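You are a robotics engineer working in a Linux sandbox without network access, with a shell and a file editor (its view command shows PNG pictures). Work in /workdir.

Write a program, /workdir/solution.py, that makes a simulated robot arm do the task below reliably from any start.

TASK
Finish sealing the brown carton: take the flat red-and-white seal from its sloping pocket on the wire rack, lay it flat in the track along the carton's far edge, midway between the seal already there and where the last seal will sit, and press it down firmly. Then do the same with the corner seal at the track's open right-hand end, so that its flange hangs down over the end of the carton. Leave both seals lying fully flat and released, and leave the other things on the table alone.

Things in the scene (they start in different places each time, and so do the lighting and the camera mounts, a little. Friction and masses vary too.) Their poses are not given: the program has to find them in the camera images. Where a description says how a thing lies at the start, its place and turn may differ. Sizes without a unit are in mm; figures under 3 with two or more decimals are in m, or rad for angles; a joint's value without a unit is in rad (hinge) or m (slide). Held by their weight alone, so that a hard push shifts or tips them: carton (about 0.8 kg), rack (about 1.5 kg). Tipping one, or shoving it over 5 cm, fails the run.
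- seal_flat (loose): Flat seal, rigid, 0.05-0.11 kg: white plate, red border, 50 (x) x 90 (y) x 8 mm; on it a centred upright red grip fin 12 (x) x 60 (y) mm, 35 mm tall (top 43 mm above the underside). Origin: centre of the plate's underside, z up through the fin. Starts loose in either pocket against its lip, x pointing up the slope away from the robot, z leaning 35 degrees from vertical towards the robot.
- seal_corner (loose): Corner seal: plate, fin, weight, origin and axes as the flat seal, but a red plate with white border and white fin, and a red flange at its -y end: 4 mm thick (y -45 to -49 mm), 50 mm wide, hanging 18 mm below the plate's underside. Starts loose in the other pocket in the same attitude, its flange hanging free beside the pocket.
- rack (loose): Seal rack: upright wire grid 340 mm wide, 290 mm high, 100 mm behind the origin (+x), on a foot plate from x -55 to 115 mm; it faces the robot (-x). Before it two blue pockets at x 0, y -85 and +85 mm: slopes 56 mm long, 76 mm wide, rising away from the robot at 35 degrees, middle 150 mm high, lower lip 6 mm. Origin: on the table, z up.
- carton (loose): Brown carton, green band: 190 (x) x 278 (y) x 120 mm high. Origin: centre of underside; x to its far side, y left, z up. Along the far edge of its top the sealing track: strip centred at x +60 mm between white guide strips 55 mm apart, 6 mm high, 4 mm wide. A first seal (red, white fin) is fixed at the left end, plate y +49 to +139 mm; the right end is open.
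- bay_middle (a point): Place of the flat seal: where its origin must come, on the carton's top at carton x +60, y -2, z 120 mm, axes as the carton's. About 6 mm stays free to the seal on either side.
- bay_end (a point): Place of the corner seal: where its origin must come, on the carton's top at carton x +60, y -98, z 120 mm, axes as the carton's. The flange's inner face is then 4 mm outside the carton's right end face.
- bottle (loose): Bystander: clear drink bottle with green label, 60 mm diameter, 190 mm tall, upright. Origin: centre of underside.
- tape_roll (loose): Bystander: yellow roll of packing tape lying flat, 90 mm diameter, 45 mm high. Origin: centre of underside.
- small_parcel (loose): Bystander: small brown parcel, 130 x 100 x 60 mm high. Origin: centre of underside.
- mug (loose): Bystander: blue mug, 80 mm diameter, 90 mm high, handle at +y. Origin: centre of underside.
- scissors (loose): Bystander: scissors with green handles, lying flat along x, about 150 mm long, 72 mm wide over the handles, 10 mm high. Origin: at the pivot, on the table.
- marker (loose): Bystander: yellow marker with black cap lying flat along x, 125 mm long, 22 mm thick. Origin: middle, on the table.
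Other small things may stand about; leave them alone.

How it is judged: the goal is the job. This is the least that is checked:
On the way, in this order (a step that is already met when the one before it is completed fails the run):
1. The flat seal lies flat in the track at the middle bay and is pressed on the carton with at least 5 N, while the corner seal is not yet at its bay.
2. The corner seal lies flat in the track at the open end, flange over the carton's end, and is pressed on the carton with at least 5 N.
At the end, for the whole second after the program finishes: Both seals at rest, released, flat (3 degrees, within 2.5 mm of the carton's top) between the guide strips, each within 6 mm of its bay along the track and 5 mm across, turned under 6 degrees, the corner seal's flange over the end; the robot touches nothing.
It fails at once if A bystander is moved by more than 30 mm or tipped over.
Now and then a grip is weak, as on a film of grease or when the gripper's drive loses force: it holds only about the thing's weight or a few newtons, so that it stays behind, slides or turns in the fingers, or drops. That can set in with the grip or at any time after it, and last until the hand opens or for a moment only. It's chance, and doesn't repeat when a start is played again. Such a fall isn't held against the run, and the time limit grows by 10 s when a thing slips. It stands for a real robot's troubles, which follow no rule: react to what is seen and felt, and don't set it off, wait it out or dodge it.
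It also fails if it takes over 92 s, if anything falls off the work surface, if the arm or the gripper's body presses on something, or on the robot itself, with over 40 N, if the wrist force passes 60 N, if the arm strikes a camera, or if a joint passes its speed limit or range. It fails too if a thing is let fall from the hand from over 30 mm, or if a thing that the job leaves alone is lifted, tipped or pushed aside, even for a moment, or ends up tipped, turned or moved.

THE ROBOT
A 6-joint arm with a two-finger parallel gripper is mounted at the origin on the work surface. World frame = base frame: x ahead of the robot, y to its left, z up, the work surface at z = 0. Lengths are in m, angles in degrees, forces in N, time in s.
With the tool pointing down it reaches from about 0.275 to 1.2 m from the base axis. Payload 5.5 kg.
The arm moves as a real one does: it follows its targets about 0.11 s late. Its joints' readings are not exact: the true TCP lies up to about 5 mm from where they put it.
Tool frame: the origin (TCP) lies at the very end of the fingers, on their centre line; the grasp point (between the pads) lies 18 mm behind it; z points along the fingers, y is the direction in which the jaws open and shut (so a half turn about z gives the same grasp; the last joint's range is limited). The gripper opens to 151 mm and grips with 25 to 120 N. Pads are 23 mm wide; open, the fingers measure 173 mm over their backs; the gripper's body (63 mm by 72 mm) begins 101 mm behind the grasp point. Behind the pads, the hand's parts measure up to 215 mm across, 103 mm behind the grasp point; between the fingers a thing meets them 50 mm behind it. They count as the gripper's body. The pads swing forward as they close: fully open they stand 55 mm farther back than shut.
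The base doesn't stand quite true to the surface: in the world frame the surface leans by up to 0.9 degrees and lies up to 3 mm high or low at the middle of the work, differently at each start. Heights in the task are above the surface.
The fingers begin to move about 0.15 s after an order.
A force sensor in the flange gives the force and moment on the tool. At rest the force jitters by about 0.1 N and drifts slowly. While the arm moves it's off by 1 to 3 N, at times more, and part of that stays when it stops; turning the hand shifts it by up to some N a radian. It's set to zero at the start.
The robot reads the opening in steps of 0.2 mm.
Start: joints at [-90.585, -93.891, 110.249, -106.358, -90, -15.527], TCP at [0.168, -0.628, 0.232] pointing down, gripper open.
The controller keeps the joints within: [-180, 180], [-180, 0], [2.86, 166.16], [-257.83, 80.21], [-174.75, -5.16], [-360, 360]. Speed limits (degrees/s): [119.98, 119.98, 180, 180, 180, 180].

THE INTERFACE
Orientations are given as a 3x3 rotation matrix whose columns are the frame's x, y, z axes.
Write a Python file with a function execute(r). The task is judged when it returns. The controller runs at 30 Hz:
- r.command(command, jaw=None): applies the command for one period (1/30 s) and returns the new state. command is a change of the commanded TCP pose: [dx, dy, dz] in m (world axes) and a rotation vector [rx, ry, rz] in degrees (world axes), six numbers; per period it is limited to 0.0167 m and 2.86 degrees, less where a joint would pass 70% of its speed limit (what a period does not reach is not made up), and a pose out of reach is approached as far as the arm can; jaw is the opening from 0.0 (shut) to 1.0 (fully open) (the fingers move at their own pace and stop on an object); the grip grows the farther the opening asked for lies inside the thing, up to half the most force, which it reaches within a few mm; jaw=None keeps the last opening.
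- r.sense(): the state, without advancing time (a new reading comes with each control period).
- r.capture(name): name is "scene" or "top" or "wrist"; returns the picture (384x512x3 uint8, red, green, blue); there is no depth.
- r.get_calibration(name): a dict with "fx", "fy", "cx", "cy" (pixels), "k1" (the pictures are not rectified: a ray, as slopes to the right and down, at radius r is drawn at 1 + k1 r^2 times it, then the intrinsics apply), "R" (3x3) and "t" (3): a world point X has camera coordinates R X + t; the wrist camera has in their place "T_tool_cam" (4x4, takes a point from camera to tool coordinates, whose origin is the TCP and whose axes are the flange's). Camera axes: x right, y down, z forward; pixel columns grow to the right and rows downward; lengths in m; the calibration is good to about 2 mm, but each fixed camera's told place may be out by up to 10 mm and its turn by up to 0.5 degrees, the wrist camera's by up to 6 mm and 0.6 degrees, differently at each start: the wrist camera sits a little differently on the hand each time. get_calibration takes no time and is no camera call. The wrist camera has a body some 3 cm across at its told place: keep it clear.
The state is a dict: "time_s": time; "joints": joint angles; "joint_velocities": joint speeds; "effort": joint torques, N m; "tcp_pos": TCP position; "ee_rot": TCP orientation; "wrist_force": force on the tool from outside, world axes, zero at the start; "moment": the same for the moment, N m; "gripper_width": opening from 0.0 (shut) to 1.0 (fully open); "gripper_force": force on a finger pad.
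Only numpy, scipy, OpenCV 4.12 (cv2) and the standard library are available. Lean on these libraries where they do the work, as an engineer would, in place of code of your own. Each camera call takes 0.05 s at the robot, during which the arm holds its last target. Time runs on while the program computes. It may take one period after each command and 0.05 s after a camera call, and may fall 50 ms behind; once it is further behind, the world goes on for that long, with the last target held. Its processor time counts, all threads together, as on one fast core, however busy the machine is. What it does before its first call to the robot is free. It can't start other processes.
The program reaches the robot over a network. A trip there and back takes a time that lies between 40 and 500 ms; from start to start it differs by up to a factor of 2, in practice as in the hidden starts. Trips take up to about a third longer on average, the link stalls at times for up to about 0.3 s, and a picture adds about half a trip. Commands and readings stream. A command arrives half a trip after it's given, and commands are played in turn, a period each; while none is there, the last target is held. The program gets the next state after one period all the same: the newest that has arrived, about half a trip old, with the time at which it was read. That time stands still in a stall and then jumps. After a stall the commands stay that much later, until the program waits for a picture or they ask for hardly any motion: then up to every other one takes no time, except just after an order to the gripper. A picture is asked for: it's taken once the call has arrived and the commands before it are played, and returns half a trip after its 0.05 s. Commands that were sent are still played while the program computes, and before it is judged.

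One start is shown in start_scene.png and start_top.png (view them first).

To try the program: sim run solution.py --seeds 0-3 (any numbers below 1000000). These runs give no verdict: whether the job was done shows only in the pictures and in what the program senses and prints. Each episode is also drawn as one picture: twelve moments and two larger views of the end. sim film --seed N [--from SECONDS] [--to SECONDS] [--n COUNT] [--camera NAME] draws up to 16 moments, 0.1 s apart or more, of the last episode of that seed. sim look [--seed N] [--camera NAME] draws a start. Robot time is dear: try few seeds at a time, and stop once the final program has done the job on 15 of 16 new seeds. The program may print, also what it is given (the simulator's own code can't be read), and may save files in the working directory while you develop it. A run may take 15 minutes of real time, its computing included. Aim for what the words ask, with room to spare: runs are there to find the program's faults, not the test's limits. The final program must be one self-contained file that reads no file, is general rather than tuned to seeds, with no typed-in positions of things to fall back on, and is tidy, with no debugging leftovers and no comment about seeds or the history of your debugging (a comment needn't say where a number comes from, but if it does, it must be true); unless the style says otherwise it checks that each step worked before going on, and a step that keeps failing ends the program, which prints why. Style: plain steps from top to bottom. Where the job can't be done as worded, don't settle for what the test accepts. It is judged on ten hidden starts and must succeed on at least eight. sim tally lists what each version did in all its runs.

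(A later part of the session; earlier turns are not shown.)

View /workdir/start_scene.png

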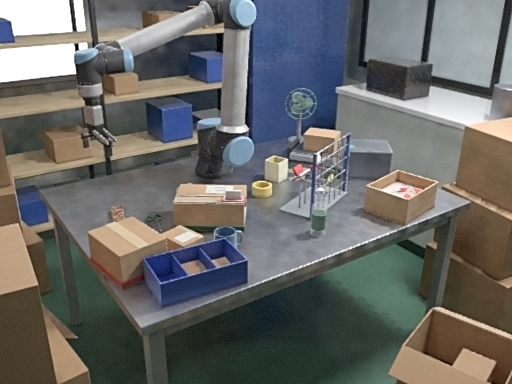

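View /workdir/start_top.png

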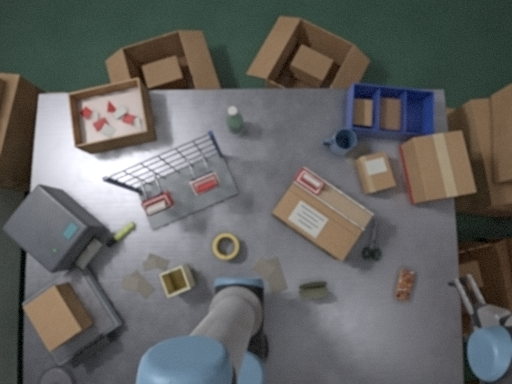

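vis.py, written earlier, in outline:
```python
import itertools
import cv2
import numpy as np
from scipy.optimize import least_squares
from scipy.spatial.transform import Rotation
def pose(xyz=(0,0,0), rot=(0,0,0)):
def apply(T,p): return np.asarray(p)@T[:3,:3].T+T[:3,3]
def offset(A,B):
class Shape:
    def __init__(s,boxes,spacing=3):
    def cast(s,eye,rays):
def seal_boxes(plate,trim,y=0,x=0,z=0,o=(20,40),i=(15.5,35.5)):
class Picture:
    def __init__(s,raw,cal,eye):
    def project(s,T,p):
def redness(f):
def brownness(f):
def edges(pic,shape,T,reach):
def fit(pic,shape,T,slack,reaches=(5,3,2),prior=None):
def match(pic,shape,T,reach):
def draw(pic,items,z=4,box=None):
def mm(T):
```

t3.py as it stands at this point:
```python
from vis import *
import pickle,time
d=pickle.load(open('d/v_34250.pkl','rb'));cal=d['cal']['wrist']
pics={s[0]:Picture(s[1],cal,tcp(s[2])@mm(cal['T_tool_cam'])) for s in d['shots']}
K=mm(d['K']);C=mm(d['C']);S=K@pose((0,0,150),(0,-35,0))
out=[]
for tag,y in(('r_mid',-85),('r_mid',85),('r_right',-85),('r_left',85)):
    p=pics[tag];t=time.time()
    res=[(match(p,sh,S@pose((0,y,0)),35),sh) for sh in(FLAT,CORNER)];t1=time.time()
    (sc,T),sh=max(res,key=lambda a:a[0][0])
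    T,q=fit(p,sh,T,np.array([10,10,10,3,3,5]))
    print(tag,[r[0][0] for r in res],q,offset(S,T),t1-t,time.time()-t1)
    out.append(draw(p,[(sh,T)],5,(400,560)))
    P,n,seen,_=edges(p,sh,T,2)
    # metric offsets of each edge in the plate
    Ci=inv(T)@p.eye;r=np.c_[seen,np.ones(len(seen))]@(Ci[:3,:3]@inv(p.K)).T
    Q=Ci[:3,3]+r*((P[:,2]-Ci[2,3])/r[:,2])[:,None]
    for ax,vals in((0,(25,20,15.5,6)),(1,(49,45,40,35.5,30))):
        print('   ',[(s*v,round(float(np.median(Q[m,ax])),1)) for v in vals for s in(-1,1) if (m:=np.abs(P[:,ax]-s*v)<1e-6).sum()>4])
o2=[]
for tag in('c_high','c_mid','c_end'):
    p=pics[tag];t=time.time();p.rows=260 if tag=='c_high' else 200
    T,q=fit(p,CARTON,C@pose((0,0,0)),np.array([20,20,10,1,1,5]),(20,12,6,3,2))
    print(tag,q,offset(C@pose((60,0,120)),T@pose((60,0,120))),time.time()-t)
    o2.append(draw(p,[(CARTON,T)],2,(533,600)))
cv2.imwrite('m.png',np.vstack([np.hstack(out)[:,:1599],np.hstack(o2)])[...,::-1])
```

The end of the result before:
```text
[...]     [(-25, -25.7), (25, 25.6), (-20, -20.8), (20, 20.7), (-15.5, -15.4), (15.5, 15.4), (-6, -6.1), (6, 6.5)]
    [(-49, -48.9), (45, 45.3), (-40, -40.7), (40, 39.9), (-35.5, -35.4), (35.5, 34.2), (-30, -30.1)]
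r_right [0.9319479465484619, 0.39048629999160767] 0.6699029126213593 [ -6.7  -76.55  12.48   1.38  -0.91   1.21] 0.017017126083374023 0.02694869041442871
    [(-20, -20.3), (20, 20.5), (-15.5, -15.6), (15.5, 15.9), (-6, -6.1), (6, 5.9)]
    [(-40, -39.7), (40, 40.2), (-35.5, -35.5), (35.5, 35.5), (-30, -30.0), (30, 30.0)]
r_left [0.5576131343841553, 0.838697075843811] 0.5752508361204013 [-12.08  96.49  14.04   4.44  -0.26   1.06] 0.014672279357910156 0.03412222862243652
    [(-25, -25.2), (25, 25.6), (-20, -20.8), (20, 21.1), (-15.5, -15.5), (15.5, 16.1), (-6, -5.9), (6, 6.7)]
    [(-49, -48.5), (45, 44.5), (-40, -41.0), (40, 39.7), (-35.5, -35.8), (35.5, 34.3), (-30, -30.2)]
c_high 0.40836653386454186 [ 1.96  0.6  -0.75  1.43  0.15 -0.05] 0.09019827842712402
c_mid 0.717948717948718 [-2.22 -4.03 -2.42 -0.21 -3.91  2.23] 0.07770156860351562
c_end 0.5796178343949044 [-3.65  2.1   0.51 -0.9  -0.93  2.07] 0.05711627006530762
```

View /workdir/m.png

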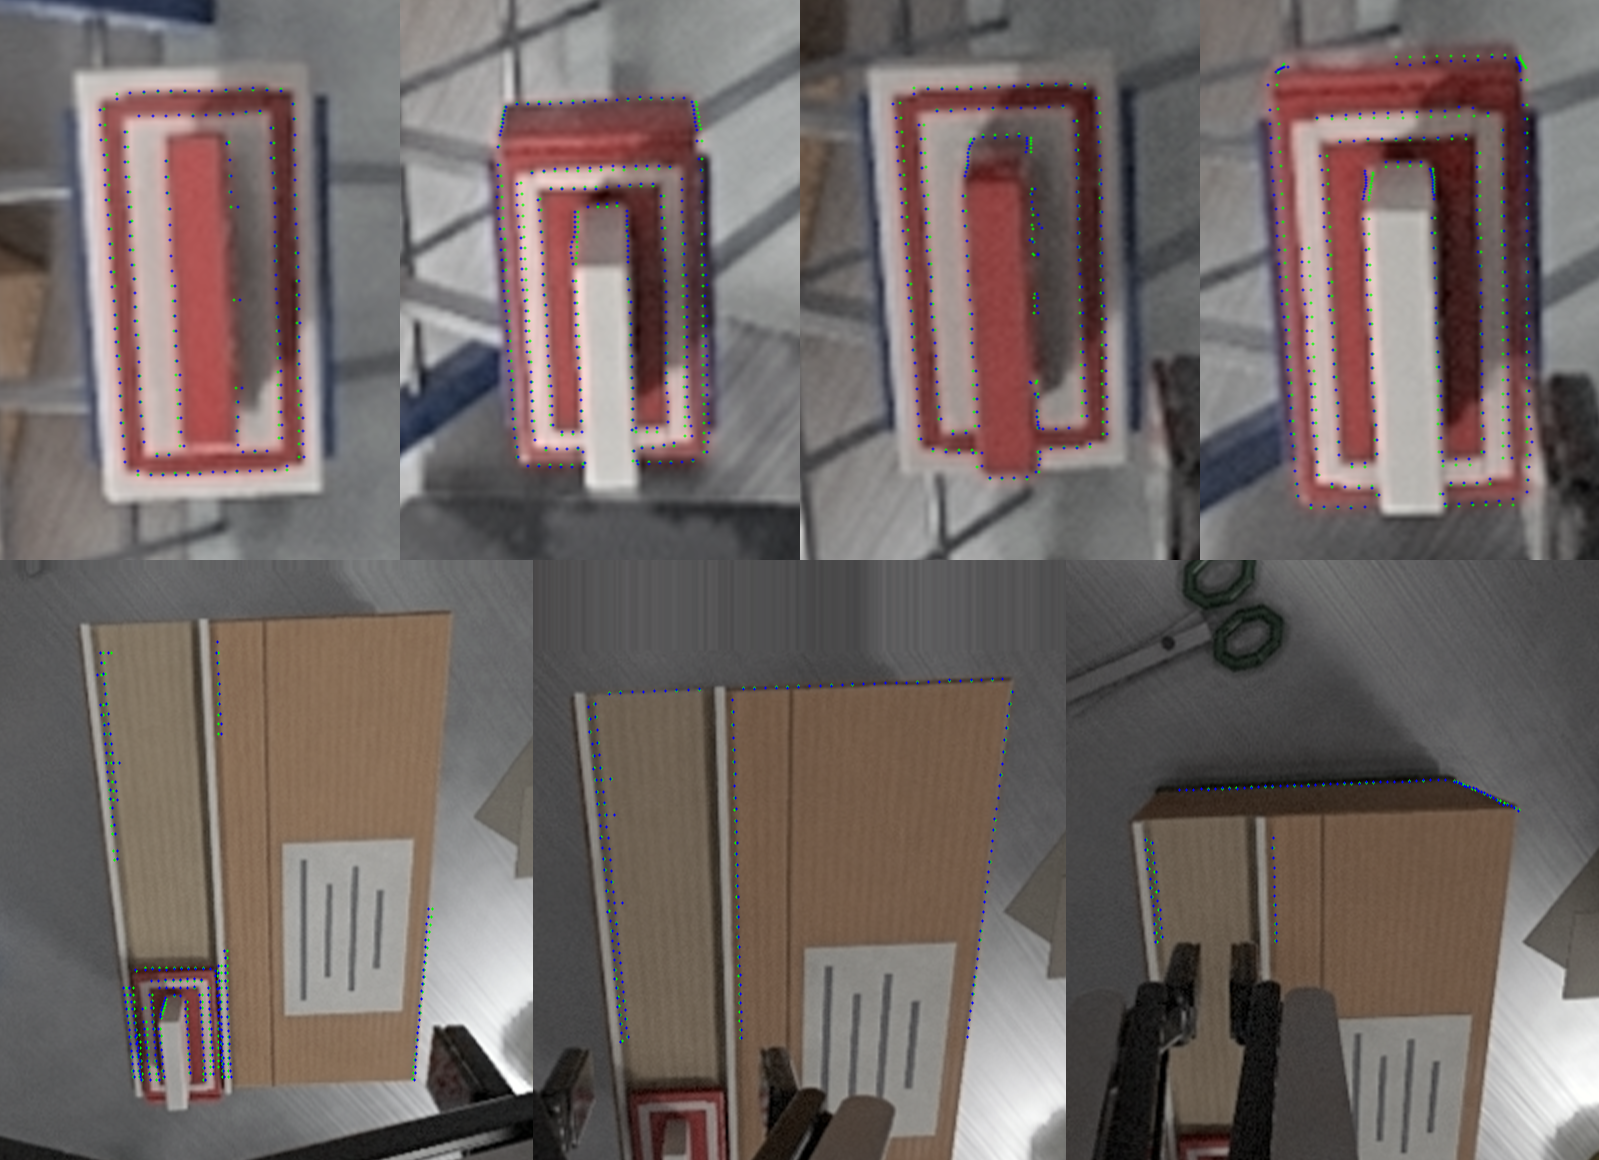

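```bash
cd /workdir; cat > t3.py <<'E'
from vis import *
import pickle,time,sys
d=pickle.load(open('d/v_34250.pkl','rb'));cal=d['cal']['wrist']
pics={s[0]:Picture(s[1],cal,tcp(s[2])@mm(cal['T_tool_cam'])) for s in d['shots']}
K=mm(d['K']);C=mm(d['C']);S=K@pose((0,0,150),(0,-35,0))
kw=dict(o=(21,41),i=(16,36))
FLAT=Shape(seal_boxes(WHITE,RED,**kw))
CORNER=Shape(seal_boxes(RED,WHITE,**kw)+[(-25,25,-49,-45,-18,8,RED)])
CARTON=Shape(CB+seal_boxes(RED,WHITE,94,60,120,**kw),5)
OUT=Shape([(-95,88,-139,139,119.9,120,BROWN)],8)
def report(p,sh,T,spec,org=(0,0)):
    P,n,seen,_=edges(p,sh,T,2)
    Ci=inv(T)@p.eye;r=np.c_[seen,np.ones(len(seen))]@(Ci[:3,:3]@inv(p.K)).T
    Q=Ci[:3,3]+r*((P[:,2]-Ci[2,3])/r[:,2])[:,None]
    for ax,vals in spec:
        print('   ',[(s*v,round(float(np.median(Q[m,ax]-org[ax])),1)) for v in vals for s in(-1,1) if (m:=np.abs(P[:,ax]-org[ax]-s*v)<1e-6).sum()>4])
out=[]
for tag,y in(('r_mid',-85),('r_mid',85),('r_right',-85),('r_left',85)):
    p=pics[tag];t=time.time()
    res=[(match(p,sh,S@pose((0,y,0)),35),sh) for sh in(FLAT,CORNER)];t1=time.time()
    (sc,T),sh=max(res,key=lambda a:a[0][0])
    T,q=fit(p,sh,T,np.array([10,10,10,3,3,5]))
    print(tag,[r[0][0] for r in res],q,offset(S,T),t1-t,time.time()-t1)
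    report(p,sh,T,((0,(25,21,16,6)),(1,(49,45,41,36,30))))
    u,v=np.meshgrid(np.arange(-32,32,.16),np.arange(-56,56,.16))
    im=cv2.remap(p.rgb,p.project(T,np.dstack([u,v,u*0+8])).astype(np.float32),None,cv2.INTER_CUBIC).clip(0,255).astype(np.uint8)
    cv2.rectangle(im,(int(7/.16),int(11/.16)),(int(57/.16),int(101/.16)),(0,255,0));out.append(im)
o2=[];T=C
for tag in('c_high','c_mid','c_end'):
    p=pics[tag];t=time.time();p.rows=260 if tag=='c_high' else 200
    if tag=='c_high': T,q=fit(p,OUT,C,np.array([20,20,3,.3,.3,5]),(25,12,6));print(q)
    T,q=fit(p,CARTON,T,np.array([5,5,5,1,1,2]),(4,3,2))
    print(tag,q,offset(C@pose((60,0,120)),T@pose((60,0,120))),time.time()-t)
    report(p,CARTON,T,((0,(95,91.5,87.5,32.5,28.5)),(1,(139,))))
    report(p,CARTON,T,((0,(25,21,16,6)),(1,(49,45,41,36,30))),(60,94))
    o2.append(draw(p,[(CARTON,T)],2,(533,600)))
cv2.imwrite('m.png',np.vstack([np.hstack(out)[:,:1599],np.hstack(o2)])[...,::-1])
E
python3 t3.py
```

View /workdir/m.png

```text
r_mid [0.9457125067710876, 0.45281460881233215] 0.8672985781990521 [ -5.34 -76.5    4.54  -0.54  -0.83   1.64] 0.01198267936706543 0.021888017654418945
    [(-21, -20.8), (21, 21.0), (-16, -15.9), (16, 16.3), (-6, -6.0), (6, 5.9)]
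    [(-41, -40.9), (41, 41.0), (-36, -36.2), (36, 36.4), (-30, -30.0), (30, 30.0)]
r_mid [0.5436903834342957, 0.9090884923934937] 0.7524752475247525 [-12.15  96.76  13.88   0.75  -0.62   1.29] 0.008672714233398438 0.028596878051757812
    [(-25, -26.0), (25, 26.0), (-21, -21.1), (21, 21.0), (-16, -15.6), (16, 15.7), (-6, -6.2), (6, 6.6)]
    [(-49, -49.1), (45, 46.7), (-41, -41.5), (41, 41.2), (-36, -36.1), (36, 35.3), (-30, -30.1)]
r_right [0.9584987759590149, 0.4394706189632416] 0.839622641509434 [ -6.49 -73.87   6.15   0.62  -0.79   1.74] 0.011194944381713867 0.021152496337890625
    [(-21, -20.8), (21, 21.0), (-16, -16.0), (16, 16.2), (-6, -5.8), (6, 5.9)]
    [(-41, -41.2), (41, 40.9), (-36, -36.8), (36, 36.1), (-30, -30.0), (30, 30.0)]
r_left [0.5583918690681458, 0.8911606073379517] 0.7068403908794788 [-11.89  97.96  10.19   2.41  -0.49   1.31] 0.014002561569213867 0.035535573959350586
    [(-25, -25.7), (25, 26.0), (-21, -21.3), (21, 21.5), (-16, -15.8), (16, 16.1), (-6, -6.1), (6, 6.7)]
    [(-49, -48.8), (45, 45.6), (-41, -42.1), (41, 40.6), (-36, -36.8), (36, 35.0), (-30, -30.1)]
0.5666666666666667
c_high 0.8180076628352491 [ 5.44 -3.03  3.43  0.17 -0.44  2.07] 0.0714573860168457
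    [(-95, -94.9), (95, 96.5), (91.5, 91.8), (87.5, 87.6), (32.5, 32.8), (28.5, 28.3)]
    [(-139, -138.7), (139, 139.6)]
    [(-25, -25.8), (25, 26.3), (-21, -20.8), (21, 21.1), (-16, -15.2), (16, 15.5), (-6, -5.8), (6, 5.8)]
    [(45, 45.6), (-30, -29.9)]
c_mid 0.8820960698689956 [ 4.91 -2.59  4.38  0.09 -0.88  2.1 ] 0.0496673583984375
    [(-95, -95.1), (95, 95.8), (91.5, 91.6), (87.5, 87.2), (32.5, 32.6), (28.5, 28.4)]
    [(-139, -138.9)]
    []
    []
c_end 0.6211180124223602 [ 4.53 -2.44  3.87  0.28 -0.61  2.04] 0.032473087310791016
    [(-95, -95.0), (95, 94.7), (91.5, 91.7), (87.5, 87.2), (32.5, 32.5), (28.5, 28.3)]
    [(-139, -138.4)]
    []
    []
```

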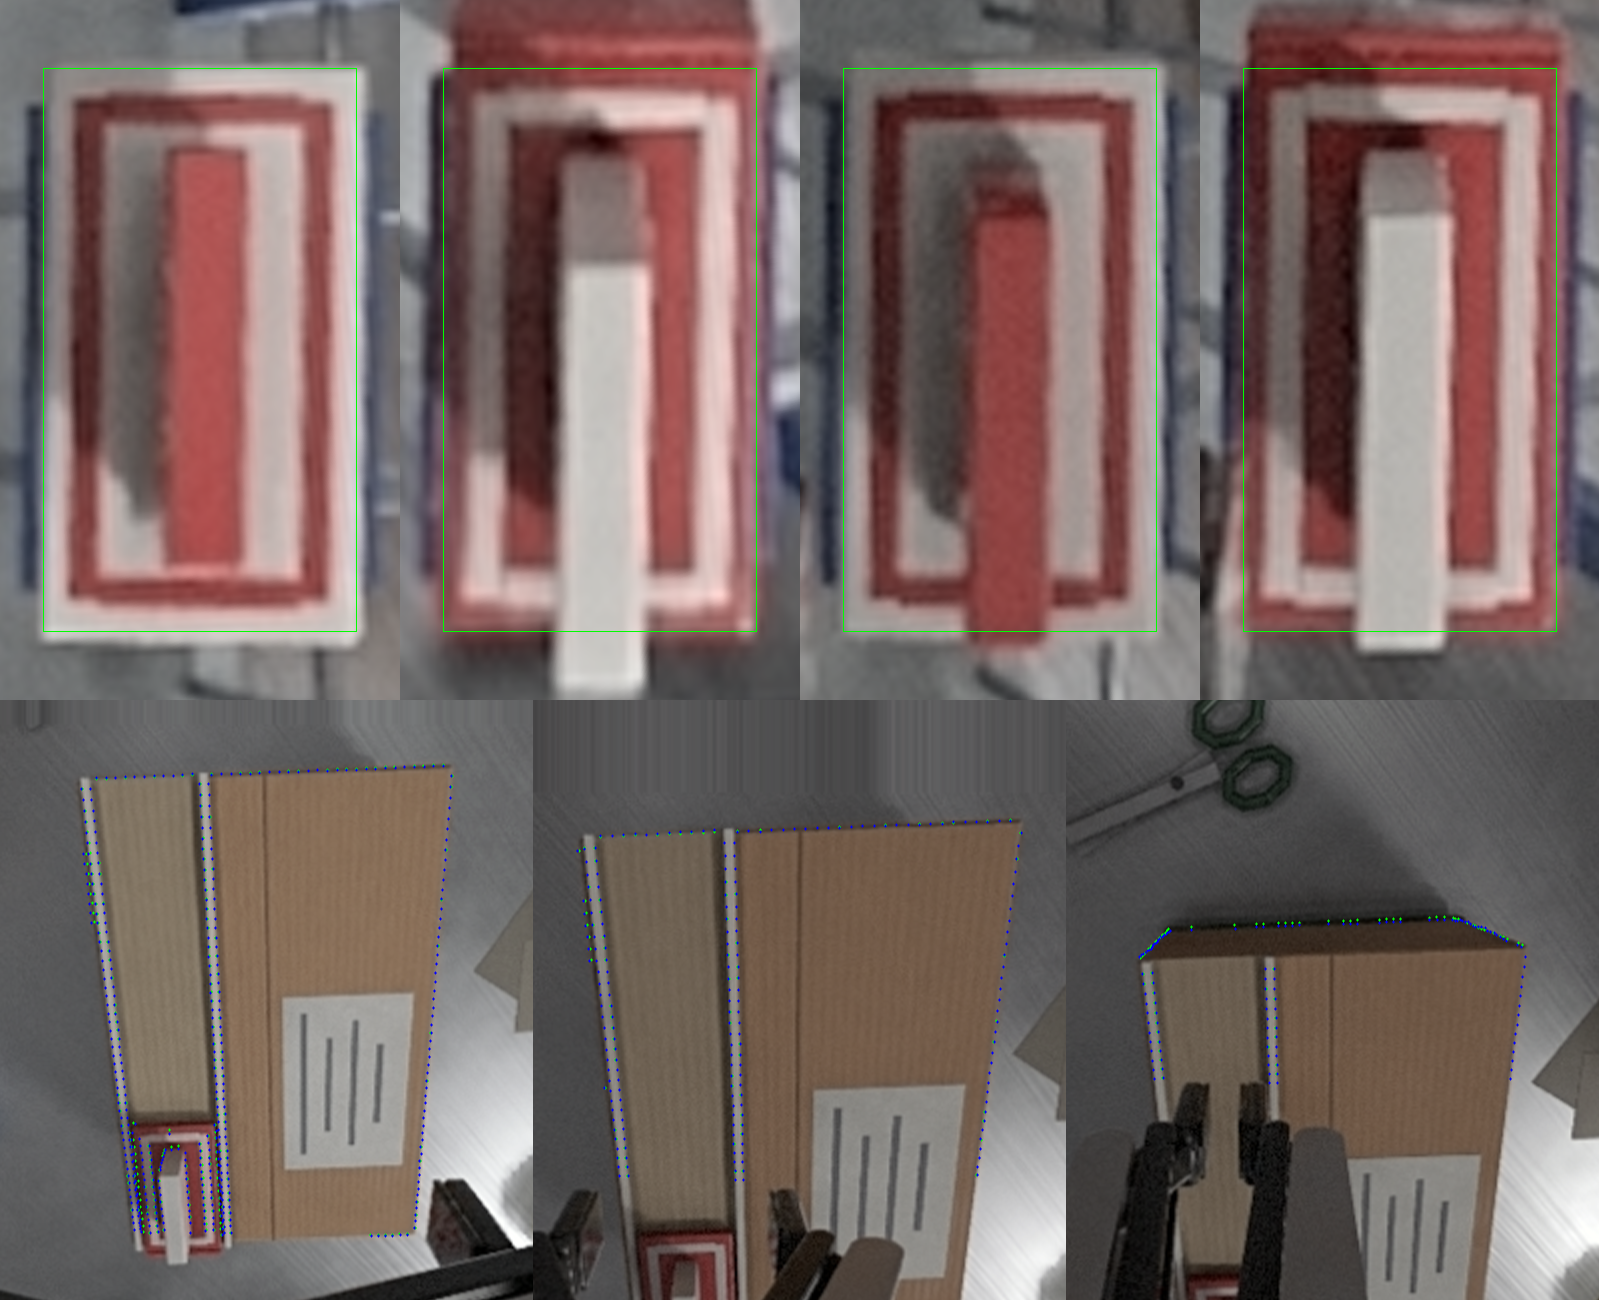

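```bash
cd /workdir; cat > t4.py <<'E'
from vis import *
import pickle,time,sys
d=pickle.load(open('d/v_34250.pkl','rb'));cal=d['cal']['wrist'];M=mm(cal['T_tool_cam'])
def tips(w,th=10.3):
    h=w*151/2;z=np.sqrt(80**2-h**2)-80
    return Shape([(-11.5,11.5,h,h+th,z-40,z,DARK),(-11.5,11.5,-h-th,-h,z-40,z,DARK)],1.5)
out=[]
for tag,im,st,_ in d['shots']:
    p=Picture(im,cal,M);sh=tips(st['gripper_width'])
    keep=(sh.points[:,2]>sh.hi[0,2]-22)&(sh.points[:,0]>11);sh.points=sh.points[keep];sh.along=sh.along[keep]
    T,q=fit(p,sh,np.eye(4),np.array([5,5,3,.1,.1,.3]),(12,6,3,2))
    print(tag,st['gripper_width'],q,offset(np.eye(4),T))
    out.append(draw(p,[(sh,T)],5,(800,250)))
cv2.imwrite('m.png',np.hstack([np.vstack(out[:4]),np.vstack(out[4:])])[...,::-1])
E
python3 t4.py
```

View /workdir/m.png

```text
start 0.9994827586206897 0.75 [-5.72  3.24 -0.42 -0.02  0.    0.3 ]
shut 0.0 1.0 [-6.35  1.71  0.25  0.    0.   -0.  ]
c_high 0.9994827586206897 0.925 [-5.28  2.88 -3.22  0.02  0.   -0.27]
c_mid 0.32094827586206903 0.5813953488372093 [-4.73  1.97 -0.    0.    0.   -0.01]
c_end 0.08060344827586208 0.7272727272727273 [-4.43  2.26 -3.94  0.   -0.    0.02]
r_mid 0.9994827586206897 0.95 [-4.61  2.33 -4.81  0.02 -0.   -0.25]
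r_right 0.4000862068965518 1.0 [-5.22  2.2  -2.08  0.01  0.   -0.08]
r_left 0.4000862068965518 0.975609756097561 [-5.62  1.78 -1.19  0.    0.   -0.07]
```

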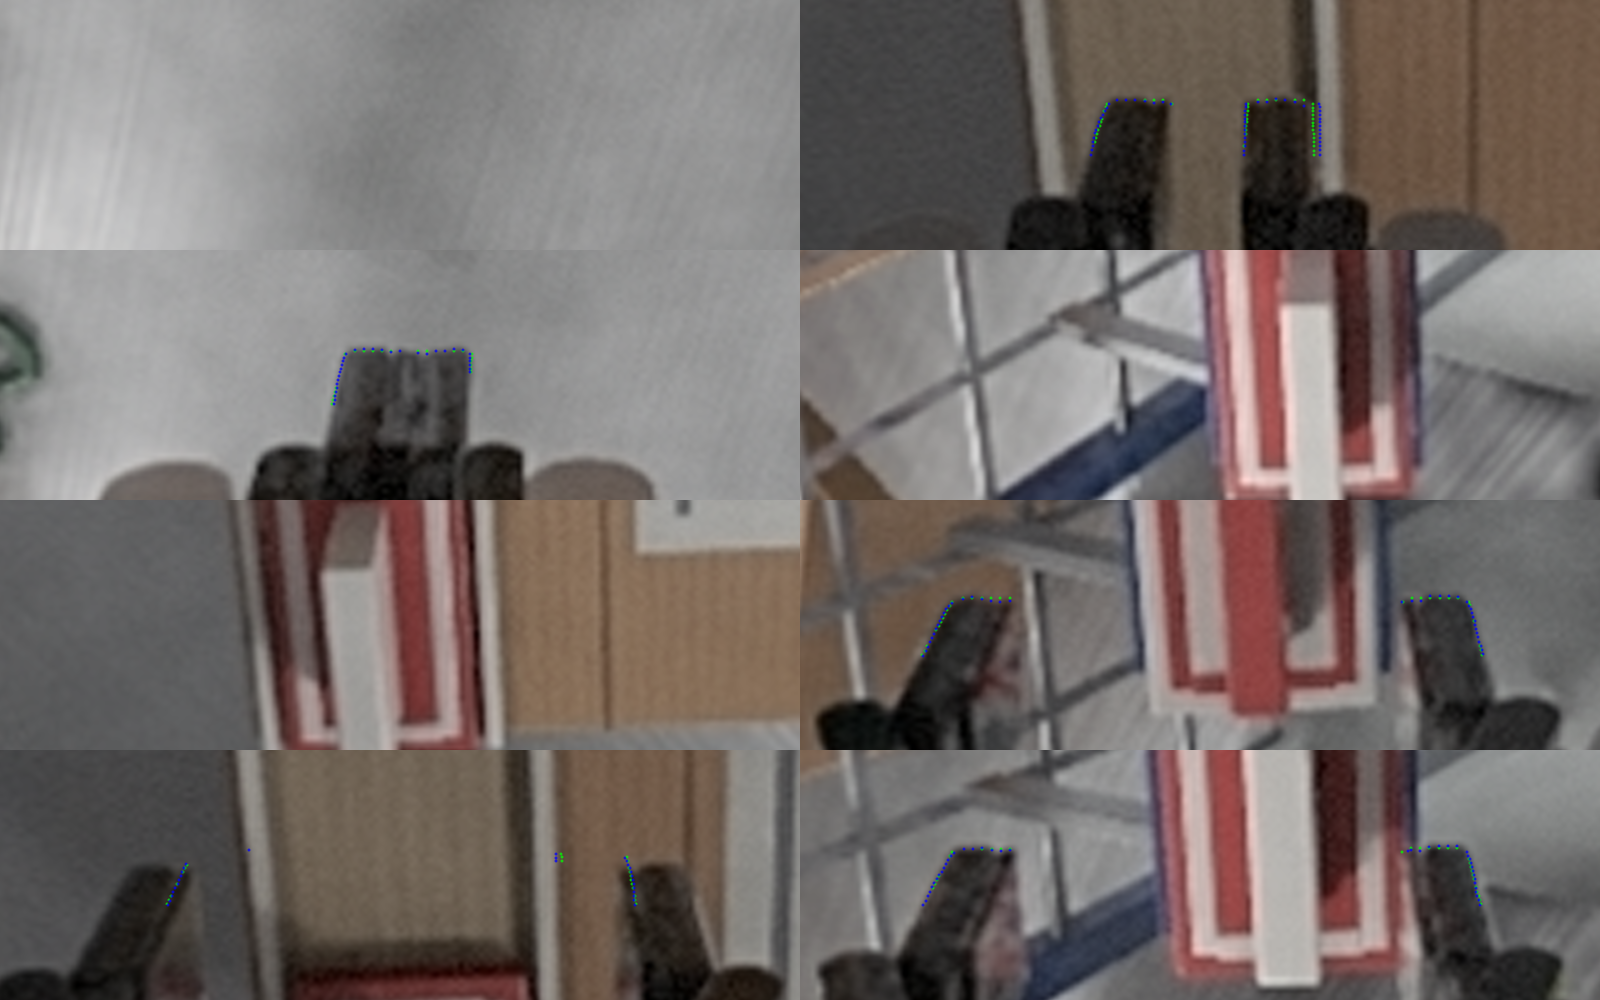

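```bash
cd /workdir; cat > solution.py <<'E'
"""Seal the carton: fetch the flat seal, then the corner seal, and press each into the track.

Lengths are in mm and angles in degrees; poses are 4x4 matrices in the world frame.
"""
import itertools

import cv2
import numpy as np
from numpy.linalg import inv, norm
from scipy.optimize import least_squares
from scipy.spatial.transform import Rotation

cv2.setNumThreads(1)


class Stop(Exception):
    """The job can't go on; the message says why."""


# ---------------------------------------------------------------- poses

def pose(xyz=(0, 0, 0), turn=(0, 0, 0)):
    T = np.eye(4)
    T[:3, :3] = Rotation.from_rotvec(turn, degrees=True).as_matrix()
    T[:3, 3] = xyz
    return T


def apply(T, points):
    return np.asarray(points) @ T[:3, :3].T + T[:3, 3]


def offset(A, B):
    """Shift and rotation vector from A to B, in A's axes."""
    D = inv(A) @ B
    return np.r_[D[:3, 3], Rotation.from_matrix(D[:3, :3]).as_rotvec(degrees=True)]


def raised(T, height):
    return pose((0, 0, height)) @ T


def hand_at(x, y, z):
    """The tool in a thing's frame: pointing down, jaws along x, camera on the -y side."""
    return np.array([[0, -1, 0, x], [-1, 0, 0, y], [0, 0, -1, z], [0, 0, 0, 1.0]])


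# ---------------------------------------------------------------- models

NOTHING, RED, WHITE, BROWN, DARK = range(5)


class Shape:
    """Coloured boxes (x0, x1, y0, y1, z0, z1, colour), with points along their edges."""

    def __init__(self, boxes, spacing=3):
        boxes = np.array(boxes, float)
        self.lo, self.hi, self.colour = boxes[:, 0:6:2], boxes[:, 1:6:2], boxes[:, 6].astype(int)
        points, along = [], []
        for lo, hi in zip(self.lo, self.hi):
            for axis in range(3):
                stops = [(a, b) if b - a > 1 else (b,) for a, b in zip(lo, hi)]
                count = int((hi - lo)[axis] / spacing)
                stops[axis] = np.linspace(lo[axis], hi[axis], count + 2)[1:-1]
                new = list(itertools.product(*stops))
                points += new
                along += [np.eye(3)[axis]] * len(new)
        self.points, self.along = np.array(points), np.array(along)

    def cast(self, eye, rays):
        """Colour and depth (in ray lengths) of what each ray from eye meets first."""
        colour = np.full(rays.shape[:-1], NOTHING)
        depth = np.full(rays.shape[:-1], np.inf)
        per_mm = np.ascontiguousarray(1 / (np.moveaxis(rays, -1, 0) + 1e-12)).T
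        for lo, hi, paint in zip(self.lo - eye, self.hi - eye, self.colour):
            a, b = (per_mm * lo).T, (per_mm * hi).T
            near, far = np.minimum(a, b).max(0), np.maximum(a, b).min(0)
            hit = (near < far) & (near < depth)
            colour[hit], depth[hit] = paint, near[hit]
        return colour, depth


def seal_boxes(plate, trim, x=0, y=0, z=0):
    """Plate, border (as two sheets of paint) and fin."""
    parts = [(25, 45, 0, 8, plate), (20.5, 40.5, 8, 8.2, trim), (15.5, 35.5, 8, 8.21, plate),
             (6, 30, 8, 43, trim)]
    return [(x - a, x + a, y - b, y + b, z + low, z + high, c) for a, b, low, high, c in parts]


def fingertips(jaw):
    """The fingers in the tool frame, with edge points only on their camera side, near the tips."""
    gap = jaw * FULL_OPENING / 2
    tip = np.sqrt(80 ** 2 - gap ** 2) - 80
    shape = Shape([(-11.5, 11.5, y, y + 10.3, tip - 40, tip, DARK) for y in (gap, -gap - 10.3)], 1.5)
    keep = (shape.points[:, 0] > 11) & (shape.points[:, 2] > tip - 22)
    shape.points, shape.along = shape.points[keep], shape.along[keep]
    return shape


FLAT = Shape(seal_boxes(WHITE, RED), 2)
CORNER = Shape(seal_boxes(RED, WHITE) + [(-25, 25, -49, -45, -18, 8, RED)], 2)
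CARTON = Shape([(-95, 95, -139, 139, 0, 120, BROWN)]
               + [(x, x + 4, -139, 139, 125.9, 126, WHITE) for x in (28.5, 87.5)], 4)
CARTON_OUTLINE = Shape([(-95, 88, -139, 139, 119.9, 120, BROWN)], 6)

BAY_MIDDLE, BAY_END = pose((60, -2, 120)), pose((60, -98, 120))
POCKETS = pose((0, 0, 150), (0, -35, 0))
FULL_OPENING = 151
OPEN = 0.35
GRIP = hand_at(0, 0, 15)
PRESS_FORCE = 14


# ---------------------------------------------------------------- seeing

def balanced(rgb):
    """The picture as floats, with the lighting's colour cast taken out."""
    rgb = rgb.astype(np.float32)
    some = rgb[::4, ::4].reshape(-1, 3)
    low, high = some.min(1), some.max(1)
    grey = some[(low > 0.75 * high) & (low > 30) & (high < 240)]
    return rgb * np.median(grey.mean(1, keepdims=True) / grey, axis=0)


def redness(rgb):
    r, g, b = np.moveaxis(rgb, -1, 0)
    return np.clip((r - g - 1.5 * np.maximum(g - b, 0)) / (r + 20) / 0.4, 0, 1)


def brownness(rgb):
    r, g, b = np.moveaxis(rgb, -1, 0)
    return np.clip(np.minimum(r - g, g - b) / (r + 20) / 0.07, 0, 1)


class Picture:
    """An undistorted picture and the camera's pose (eye); only the first `rows` rows are used."""

    def __init__(self, raw, lens, eye, rows=384):
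        self.K = np.array([[lens["fx"], 0, lens["cx"]], [0, lens["fy"], lens["cy"]], [0, 0, 1]])
        self.rgb = balanced(cv2.undistort(raw, self.K, np.array([lens["k1"], 0, 0, 0])))
        self.eye, self.rows = eye, rows

    def project(self, T, points):
        p = apply(inv(self.eye) @ T, points) @ self.K.T
        return p[..., :2] / p[..., 2:]


CELL, PLAN_CORNER, PLAN_SIZE = 5, np.array([100, -800]), (190, 320)


def plan_view(picture, height):
    """The picture laid out on a grid over the table, true for things at the given height."""
    x, y = np.meshgrid(*(c + CELL * np.arange(n) for c, n in zip(PLAN_CORNER, PLAN_SIZE)))
    uv = picture.project(np.eye(4), np.dstack([x, y, np.full_like(x, height)]))
    return cv2.remap(picture.rgb, uv.astype(np.float32), None, cv2.INTER_LINEAR)


def find_in_plan(plan, red_patches, brown_patches):
    """Best place and turn for a pattern of weighted patches (x, y, size x, size y, weight)."""
    half, best = 42, (-np.inf, None)
    layers = (redness(plan), red_patches), (brownness(plan), brown_patches)
    for yaw in range(-84, 85, 4):
        score = 0
        for layer, patches in layers:
            kernel = np.zeros((2 * half + 1, 2 * half + 1), np.float32)
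            for x, y, dx, dy, weight in patches:
                centre = apply(pose(turn=(0, 0, yaw)), (x, y, 0))[:2] / CELL + half
                corners = cv2.boxPoints((centre, (dx / CELL, dy / CELL), yaw))
                cv2.fillConvexPoly(kernel, np.int32(corners * 16), weight, shift=4)
            score = score + cv2.filter2D(layer, -1, kernel, borderType=cv2.BORDER_CONSTANT)
        _, peak, _, cell = cv2.minMaxLoc(score)
        if peak > best[0]:
            best = peak, pose((*(PLAN_CORNER + CELL * np.array(cell)), 0), (0, 0, yaw))
    return best[1]


# The mix of red, green and blue that is higher on the first colour than on the second.
CONTRAST = np.zeros((5, 5, 3), np.float32)
for first, second, mix in ((WHITE, RED, (0, 0.7, 0.3)), (WHITE, BROWN, (0, 0.3, 0.7)),
                           (RED, NOTHING, (1, -1, 0)), (BROWN, NOTHING, (1, 0, -1)),
                           (NOTHING, DARK, (0.6, 0.4, 0))):
    CONTRAST[first, second], CONTRAST[second, first] = mix, np.negative(mix)


def find_edges(picture, shape, T, reach):
    """Look across each visible edge point of the shape at T, up to reach pixels, for its edge.

    Returns the points, their normals and edges in the picture, and how many were looked for.
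    """
    eye = (inv(T) @ picture.eye)[:3, 3]
    rays = shape.points - eye
    side = np.cross(shape.along, rays)
    side /= norm(side, axis=1, keepdims=True)
    colour, depth = shape.cast(eye, rays + np.array([-1.2, -0.2, 0, 0.2, 1.2])[:, None, None] * side)
    mix = CONTRAST[colour[3], colour[1]]
    uv = picture.project(T, shape.points)
    use = ((depth[2] > 0.998) & (colour[0] == colour[1]) & (colour[3] == colour[4]) & mix.any(1)
           & (uv > 4).all(1) & (uv < (508, picture.rows)).all(1))
    points, uv, mix = shape.points[use], uv[use], mix[use]
    if not use.any():
        return points, uv, uv, 0
    tangent = picture.project(T, points + shape.along[use]) - uv
    tangent /= norm(tangent, axis=1, keepdims=True)
    normal = tangent[:, ::-1] * (1, -1)
    normal *= np.sign(((picture.project(T, points + side[use]) - uv) * normal).sum(1, keepdims=True))

    across = np.arange(-reach - 1, reach + 1.1, 0.25)
    lines = uv[:, None] + across[:, None] * normal[:, None]
    profile = np.mean([cv2.remap(picture.rgb, np.float32(lines + k * tangent[:, None]), None,
                                 cv2.INTER_LINEAR, borderMode=cv2.BORDER_REPLICATE)
                       for k in (-1, 0, 1)], axis=0)
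    signal = np.einsum("nsc,nc->ns", profile, mix)
    rise = cv2.GaussianBlur(signal[:, 8:] - signal[:, :-8], (5, 1), 1.2)
    peaks = rise[:, 1:-1] * ((rise[:, 1:-1] >= rise[:, 2:]) & (rise[:, 1:-1] > rise[:, :-2]))
    across = across[5:-5]
    best = np.argmax(peaks * np.exp(-0.5 * (across / reach) ** 2), axis=1)
    found = peaks[np.arange(len(best)), best] > 5
    return points[found], normal[found], (uv + across[best, None] * normal)[found], len(points)


def fit(picture, shape, guess, slack, reaches=(5, 3, 2)):
    """Pull the shape's edges onto the picture's; slack is how far each axis of guess may be out.

    Returns the share of edge points that lie on an edge, and the pose.
    """
    x = np.zeros(6)
    for reach in reaches:
        points, normal, seen, count = find_edges(picture, shape, guess @ pose(x[:3], x[3:]), reach)
        if len(points) < 20:
            return 0.0, guess

        def miss(x):
            return ((picture.project(guess @ pose(x[:3], x[3:]), points) - seen) * normal).sum(1)

        for _ in range(2):
            weight = 1 / np.hypot(1, 4 * miss(x) / reach)
            x = least_squares(lambda x: np.r_[weight * miss(x), x / slack], x, method="lm",
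                              max_nfev=20, xtol=1e-3, ftol=1e-3).x
    return np.sum(np.abs(miss(x)) < 1) / count, guess @ pose(x[:3], x[3:])


def match(picture, shape, guess, reach):
    """Slide the shape's red parts, up to reach pixels, over the picture's; returns (score, pose)."""
    uv = picture.project(guess, shape.points)
    (u0, v0), (u1, v1) = np.clip([uv.min(0) - 6, uv.max(0) + 6], 0, (512, picture.rows)).astype(int)
    if min(u1 - u0, v1 - v0) < 16:
        return 0.0, guess
    u, v = np.meshgrid(np.arange(u0, u1), np.arange(v0, v1))
    eye = inv(guess) @ picture.eye
    rays = np.dstack([u, v, np.ones_like(u)]) @ (eye[:3, :3] @ inv(picture.K)).T
    template = cv2.GaussianBlur(np.float32(shape.cast(eye[:3, 3], rays)[0] == RED), (0, 0), 1.2)
    if not template.any():
        return 0.0, guess
    area = np.pad(redness(picture.rgb), reach)[v0:v1 + 2 * reach, u0:u1 + 2 * reach]
    _, score, _, at = cv2.minMaxLoc(cv2.matchTemplate(area, template, cv2.TM_CCOEFF_NORMED))
    shift = picture.eye[:3, :3] @ inv(picture.K) @ np.r_[np.array(at) - reach, 0] * inv(eye)[2, 3]
    return score, pose(shift) @ guess


# ---------------------------------------------------------------- the arm

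class Arm:
    """Keeps the commanded tool pose (goal), the newest state and the wrist camera's mount."""

    def __init__(self, r):
        self.r = r
        self.lens = r.get_calibration("wrist")
        self.mount = np.array(self.lens["T_tool_cam"], float)
        self.mount[:3, 3] *= 1000
        self.state = r.sense()
        self.goal = self.tool()

    def tool(self):
        T = pose(1000 * np.asarray(self.state["tcp_pos"]))
        T[:3, :3] = self.state["ee_rot"]
        return T

    def opening(self):
        return self.state["gripper_width"] * FULL_OPENING

    def step(self, shift=(0, 0, 0), turn=(0, 0, 0), jaw=None):
        self.state = self.r.command([*np.divide(shift, 1000), *turn], jaw)
        self.goal = pose(self.goal[:3, 3] + shift, turn) @ pose(-self.goal[:3, 3]) @ self.goal

    def move(self, target, speed=400, jaw=None):
        """Straight move with a smooth start and stop; speed is the peak, in mm/s."""
        shift = target[:3, 3] - self.goal[:3, 3]
        turn = Rotation.from_matrix(target[:3, :3] @ self.goal[:3, :3].T).as_rotvec(degrees=True)
        seconds = max(np.pi / 2 * max(norm(shift) / speed, norm(turn) / 70), np.sqrt(norm(shift) / 200))
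        phase = np.linspace(0, np.pi, int(30 * seconds) + 3)
        for share in np.diff(-np.cos(phase) / 2):
            self.step(share * shift, share * turn, jaw)

    def settle(self):
        """Wait until the arm has caught up with its commands, and take its pose as the goal."""
        for _ in range(45):
            self.step()
            if norm(offset(self.goal, self.tool()) * (1, 1, 1, 5, 5, 5)) < 0.2:
                return
        self.goal = self.tool()

    def set_jaw(self, jaw):
        """Order an opening and wait until the fingers have reached it or stopped on something."""
        begun, widths = self.state["time_s"], {}
        for _ in range(90):
            self.step(jaw=jaw)
            now = self.state["time_s"]
            widths[now] = self.opening()
            still = np.ptp([w for t, w in widths.items() if t > now - 0.2]) < 0.3
            if abs(self.opening() - jaw * FULL_OPENING) < 0.5 or (still and now > begun + 0.8):
                return

    def force(self, periods=6):
        readings = []
        for _ in range(periods):
            self.step()
            readings.append(self.state["wrist_force"])
        return np.mean(readings, axis=0)

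    def look(self):
        """A wrist picture from rest; the rows from the fingertips down are left out."""
        self.settle()
        picture = Picture(self.r.capture("wrist"), self.lens, self.tool() @ self.mount)
        picture.rows = int(picture.project(self.tool(), (11.5, 0, 0))[1]) - 3
        return picture

    def look_from_above(self):
        lens = self.r.get_calibration("top")
        T = pose(1000 * np.asarray(lens["t"]))
        T[:3, :3] = lens["R"]
        return Picture(self.r.capture("top"), lens, inv(T))


# ---------------------------------------------------------------- the steps

def calibrate_mount(arm, pictures):
    """Correct the camera's mount from the fingertips, in the mean of pictures of different places."""
    mean = Picture(np.mean([p.rgb for p in pictures], axis=0), {**arm.lens, "k1": 0}, arm.mount)
    share, tool = fit(mean, fingertips(OPEN), np.eye(4), (5, 5, 3, 0.1, 0.1, 0.3), (12, 6, 3, 2))
    if share < 0.6:
        raise Stop("the fingertips were not found in the wrist pictures")
    mount = inv(tool) @ arm.mount
    for picture in pictures:
        picture.eye = picture.eye @ inv(arm.mount) @ mount
    arm.mount = mount


def locate_carton(picture, rough):
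    _, carton = fit(picture, CARTON_OUTLINE, rough, (20, 20, 3, 0.3, 0.3, 5), (25, 12, 6))
    share, carton = fit(picture, CARTON, carton, (5, 5, 5, 1, 1, 2), (4, 3, 2))
    if share < 0.5:
        raise Stop("the carton was not found in the wrist picture")
    return carton


def press(arm, down):
    """Creep along `down` until the hand presses with PRESS_FORCE; returns the force held."""
    zero = arm.force()
    start = arm.goal[:3, 3].copy()
    for _ in range(400):
        force = (zero - arm.state["wrist_force"]) @ down
        if force > PRESS_FORCE or (arm.goal[:3, 3] - start) @ down > 15:
            break
        lead = (arm.goal - arm.tool())[:3, 3] @ down
        arm.step(down * (0.1 if lead < 1.0 else 0))
    return (zero - arm.force(15)) @ down


def seal_carton(arm):
    arm.step(jaw=OPEN)
    top = arm.look_from_above()
    carton = find_in_plan(plan_view(top, 120), [(60, 94, 50, 90, 6)],
                          [(0, 0, 230, 318, -1), (0, 0, 190, 278, 1), (60, 94, 50, 90, 0)])
    rack = find_in_plan(plan_view(top, 165), [(-10, 0, 130, 330, -1), (-10, -85, 50, 90, 1), (-10, 85, 50, 90, 1)],
                        [(-10, 0, 100, 300, -0.3)])
    arm.set_jaw(OPEN)
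    pictures = [arm.look()]
    arm.move(raised(arm.goal, 50))
    arm.move(carton @ hand_at(20, 10, 260))
    pictures.append(arm.look())
    arm.move(rack @ POCKETS @ hand_at(0, 60, 120))
    pictures.append(arm.look())
    calibrate_mount(arm, pictures)
    carton = locate_carton(pictures[1], carton)

    for shape, bay in (FLAT, BAY_MIDDLE), (CORNER, BAY_END):
        score, seal = max((match(pictures[2], shape, rack @ POCKETS @ pose((0, y, 0)), 35) for y in (-85, 85)), key=lambda m: m[0])
        share, seal = fit(pictures[2], shape, seal, (10, 10, 5, 1, 1, 5))
        arm.move(seal @ hand_at(0, 25, 85))
        picture = arm.look()
        share, seal = fit(picture, shape, match(picture, shape, seal, 20)[1], (5, 5, 5, 1, 1, 3))
        if share < 0.5:
            raise Stop("no seal")
        arm.move(seal @ hand_at(1, 0, 55))
        arm.move(seal @ pose((1, 0, 0)) @ GRIP, 120)
        arm.settle()
        arm.set_jaw(0)
        print("grip", arm.opening(), arm.state["gripper_force"])
        arm.move(seal @ pose((3, 0, 30)) @ GRIP, 120)
        picture = arm.look()
        share, held = fit(picture, shape, arm.tool() @ inv(GRIP), (1.5, 8, 8, 4, 0.5, 0.5))
        print("lifted", share, offset(arm.tool() @ inv(GRIP), held))
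        arm.move(seal @ pose((25, 0, 80)) @ GRIP)
        arm.move(carton @ bay @ pose((0, 0, 70)) @ GRIP)
        arm.move(carton @ bay @ pose((0, 0, 28)) @ GRIP)
        picture = arm.look()
        share, held = fit(picture, shape, arm.tool() @ inv(GRIP), (1.5, 8, 8, 4, 0.5, 0.5))
        print("over bay", share, offset(arm.tool() @ inv(GRIP), held), arm.opening())
        if arm.opening() < 8:
            arm.look_from_above()
            raise Stop("dropped")
        grip = inv(held) @ arm.tool()
        share, new = fit(picture, CARTON, carton, (3, 3, 2, 0.3, 0.3, 0.5), (4, 3, 2))
        print("carton", share, offset(carton @ bay, new @ bay))
        carton = new
        arm.move(carton @ bay @ pose((0, 0, 5)) @ grip, 100)
        arm.settle()
        force = press(arm, -carton[:3, 2])
        print("pressed", force, offset(carton @ bay, arm.tool() @ inv(grip)), offset(arm.tool(), arm.goal))
        arm.move(arm.tool())
        arm.set_jaw(OPEN)
        arm.move(carton @ bay @ hand_at(0, 0, 55))
        arm.move(carton @ bay @ hand_at(0, 30, 100))
        picture = arm.look()
        share, carton = fit(picture, CARTON, carton, (3, 3, 2, 0.3, 0.3, 0.5), (4, 3, 2))
        share, seal = fit(picture, shape, carton @ bay, (5, 5, 3, 2, 2, 3))
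        print("placed", share, offset(carton @ bay, seal), arm.state["time_s"])


def execute(r):
    try:
        seal_carton(Arm(r))
    except Stop as why:
        print("Stopped:", why)
E
cat > wrap.py <<'E'

# ---- recording wrapper (development only)
import pickle as _pk
np.set_printoptions(precision=2, suppress=True, linewidth=160)
class _Rec:
    def __init__(s,r): s.r=r; s.log=[]; s.shots=[]; s.fits=[]
    def command(s,c,jaw=None):
        st=s.r.command(c,jaw); s.log.append((st,np.array(c),jaw)); return st
    def sense(s): return s.r.sense()
    def get_calibration(s,n): return s.r.get_calibration(n)
    def capture(s,n):
        im=s.r.capture(n); s.shots.append((n,im,s.log[-1][0] if s.log else s.r.sense())); return im
_execute=execute; _fit=fit
def execute(r):
    global fit
    rec=_Rec(r)
    def fit(p,sh,g,*a,**k):
        o=_fit(p,sh,g,*a,**k)
        if not hasattr(p,'n'): p.n=len(rec.shots)-1
        name=[n for n,v in globals().items() if v is sh]
        rec.fits.append((p.n,name[0] if name else 'tips',p.eye.copy(),p.rows,g,o)); return o
    _init=Picture.__init__
    def init(s,*a,**k): _init(s,*a,**k); s.n=len(rec.shots)-1
    Picture.__init__=init
    try: _execute(rec)
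    finally:
        cal={n:r.get_calibration(n) for n in('top','scene','wrist')}
        tag='%05d'%(abs(cal['top']['t'][0]*1e7)%100000)
        print('log',tag)
        _pk.dump(dict(cal=cal,log=rec.log,shots=rec.shots,fits=rec.fits),open('d/r_%s.pkl'%tag,'wb'))
E
cat solution.py wrap.py > dev.py; sim run dev.py --seeds 1-2
```

```text
seed 1: ran (37.62 s, 0.55 s of it while the program computed)
  peaks (forces smoothed over 0.04 s; joint_speed as a share of its limit): {'wrist_N': 14.87, 'joint_speed': 0.36}
  printed:
    grip 9.073017241379311 61.37778473500475
    lifted 0.9338842975206612 [-0.08 -0.11 -2.07 -2.8  -0.38 -0.08]
    over bay 0.907563025210084 [-0.07  0.25 -0.56 -0.47 -0.12 -0.03] 9.073017241379311
    carton 0.9482071713147411 [-0.54  0.06  0.23  0.05  0.13 -0.06]
    pressed 15.159307786097486 [ 0.71 -0.23 -2.24 -0.04 -0.09  0.01] [-0.21  0.68  0.96 -0.09 -0.04  0.01]
    placed 0.9240924092409241 [ 2.29 -0.74 -3.36 -0.86  0.01 -0.06] 21.1917
    grip 9.073017241379311 61.08632575487718
    lifted 0.9757281553398058 [ 0.3   0.14 -0.45 -0.58  0.1  -0.02]
    over bay 0.8454106280193237 [ 0.27  0.33  1.34  1.27 -0.23  0.05] 9.073017241379311
    carton 0.6303030303030303 [-1.54  2.8  -0.37  0.3   0.01  0.71]
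    pressed 15.0717516876728 [ 0.51 -0.49  0.36 -0.06 -0.06  0.  ] [-0.49  0.49  0.95 -0.06 -0.06  0.  ]
    placed 0.8979591836734694 [ 0.84  1.12 -0.51  1.12  0.74  0.79] 36.0583
    log 18114
seed 2: ran (38.8 s, 0.53 s of it while the program computed)
  peaks (forces smoothed over 0.04 s; joint_speed as a share of its limit): {'wrist_N': 15.04, 'joint_speed': 0.61}
  printed:
    grip 9.073017241379311 60.11995900422335
    lifted 0.9032258064516129 [-0.44  0.31 -0.84 -0.09 -0.1  -0.15]
    over bay 0.9105691056910569 [-0.41  0.09 -0.38 -0.23  0.04 -0.08] 9.073017241379311
    carton 0.9203187250996016 [ 0.11  0.44  0.46  0.07 -0.01 -0.05]
    pressed 14.626707339153015 [ 0.69  0.2  -0.65  0.01 -0.09  0.01] [ 0.2   0.67  1.05 -0.09  0.01  0.01]
    placed 0.8657718120805369 [ 2.07 -0.19 -2.66 -2.28  0.67 -0.72] 20.5833
    grip 9.073017241379311 60.72024830704322
    lifted 0.9622641509433962 [ 0.06  0.05 -1.15 -0.78  0.04 -0.09]
    over bay 0.9716981132075472 [-0.22 -0.36 -0.65 -1.35 -0.03 -0.05] 9.073017241379311
    carton 0.7941176470588235 [-0.32  1.98 -0.39  0.59  0.05  0.51]
    pressed 14.52984269006983 [ 0.67  0.05 -1.93 -0.01 -0.09  0.01] [ 0.07  0.65  0.97 -0.09 -0.01  0.01]
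    placed 0.9386892177589852 [ 0.58  1.78 -1.38  1.24  0.21  0.34] 37.3
    log 02961
seed 1 drawn, picture: /workdir/pics/film_5_1.png
seed 2 drawn, picture: /workdir/pics/film_5_2.png
2 run
```

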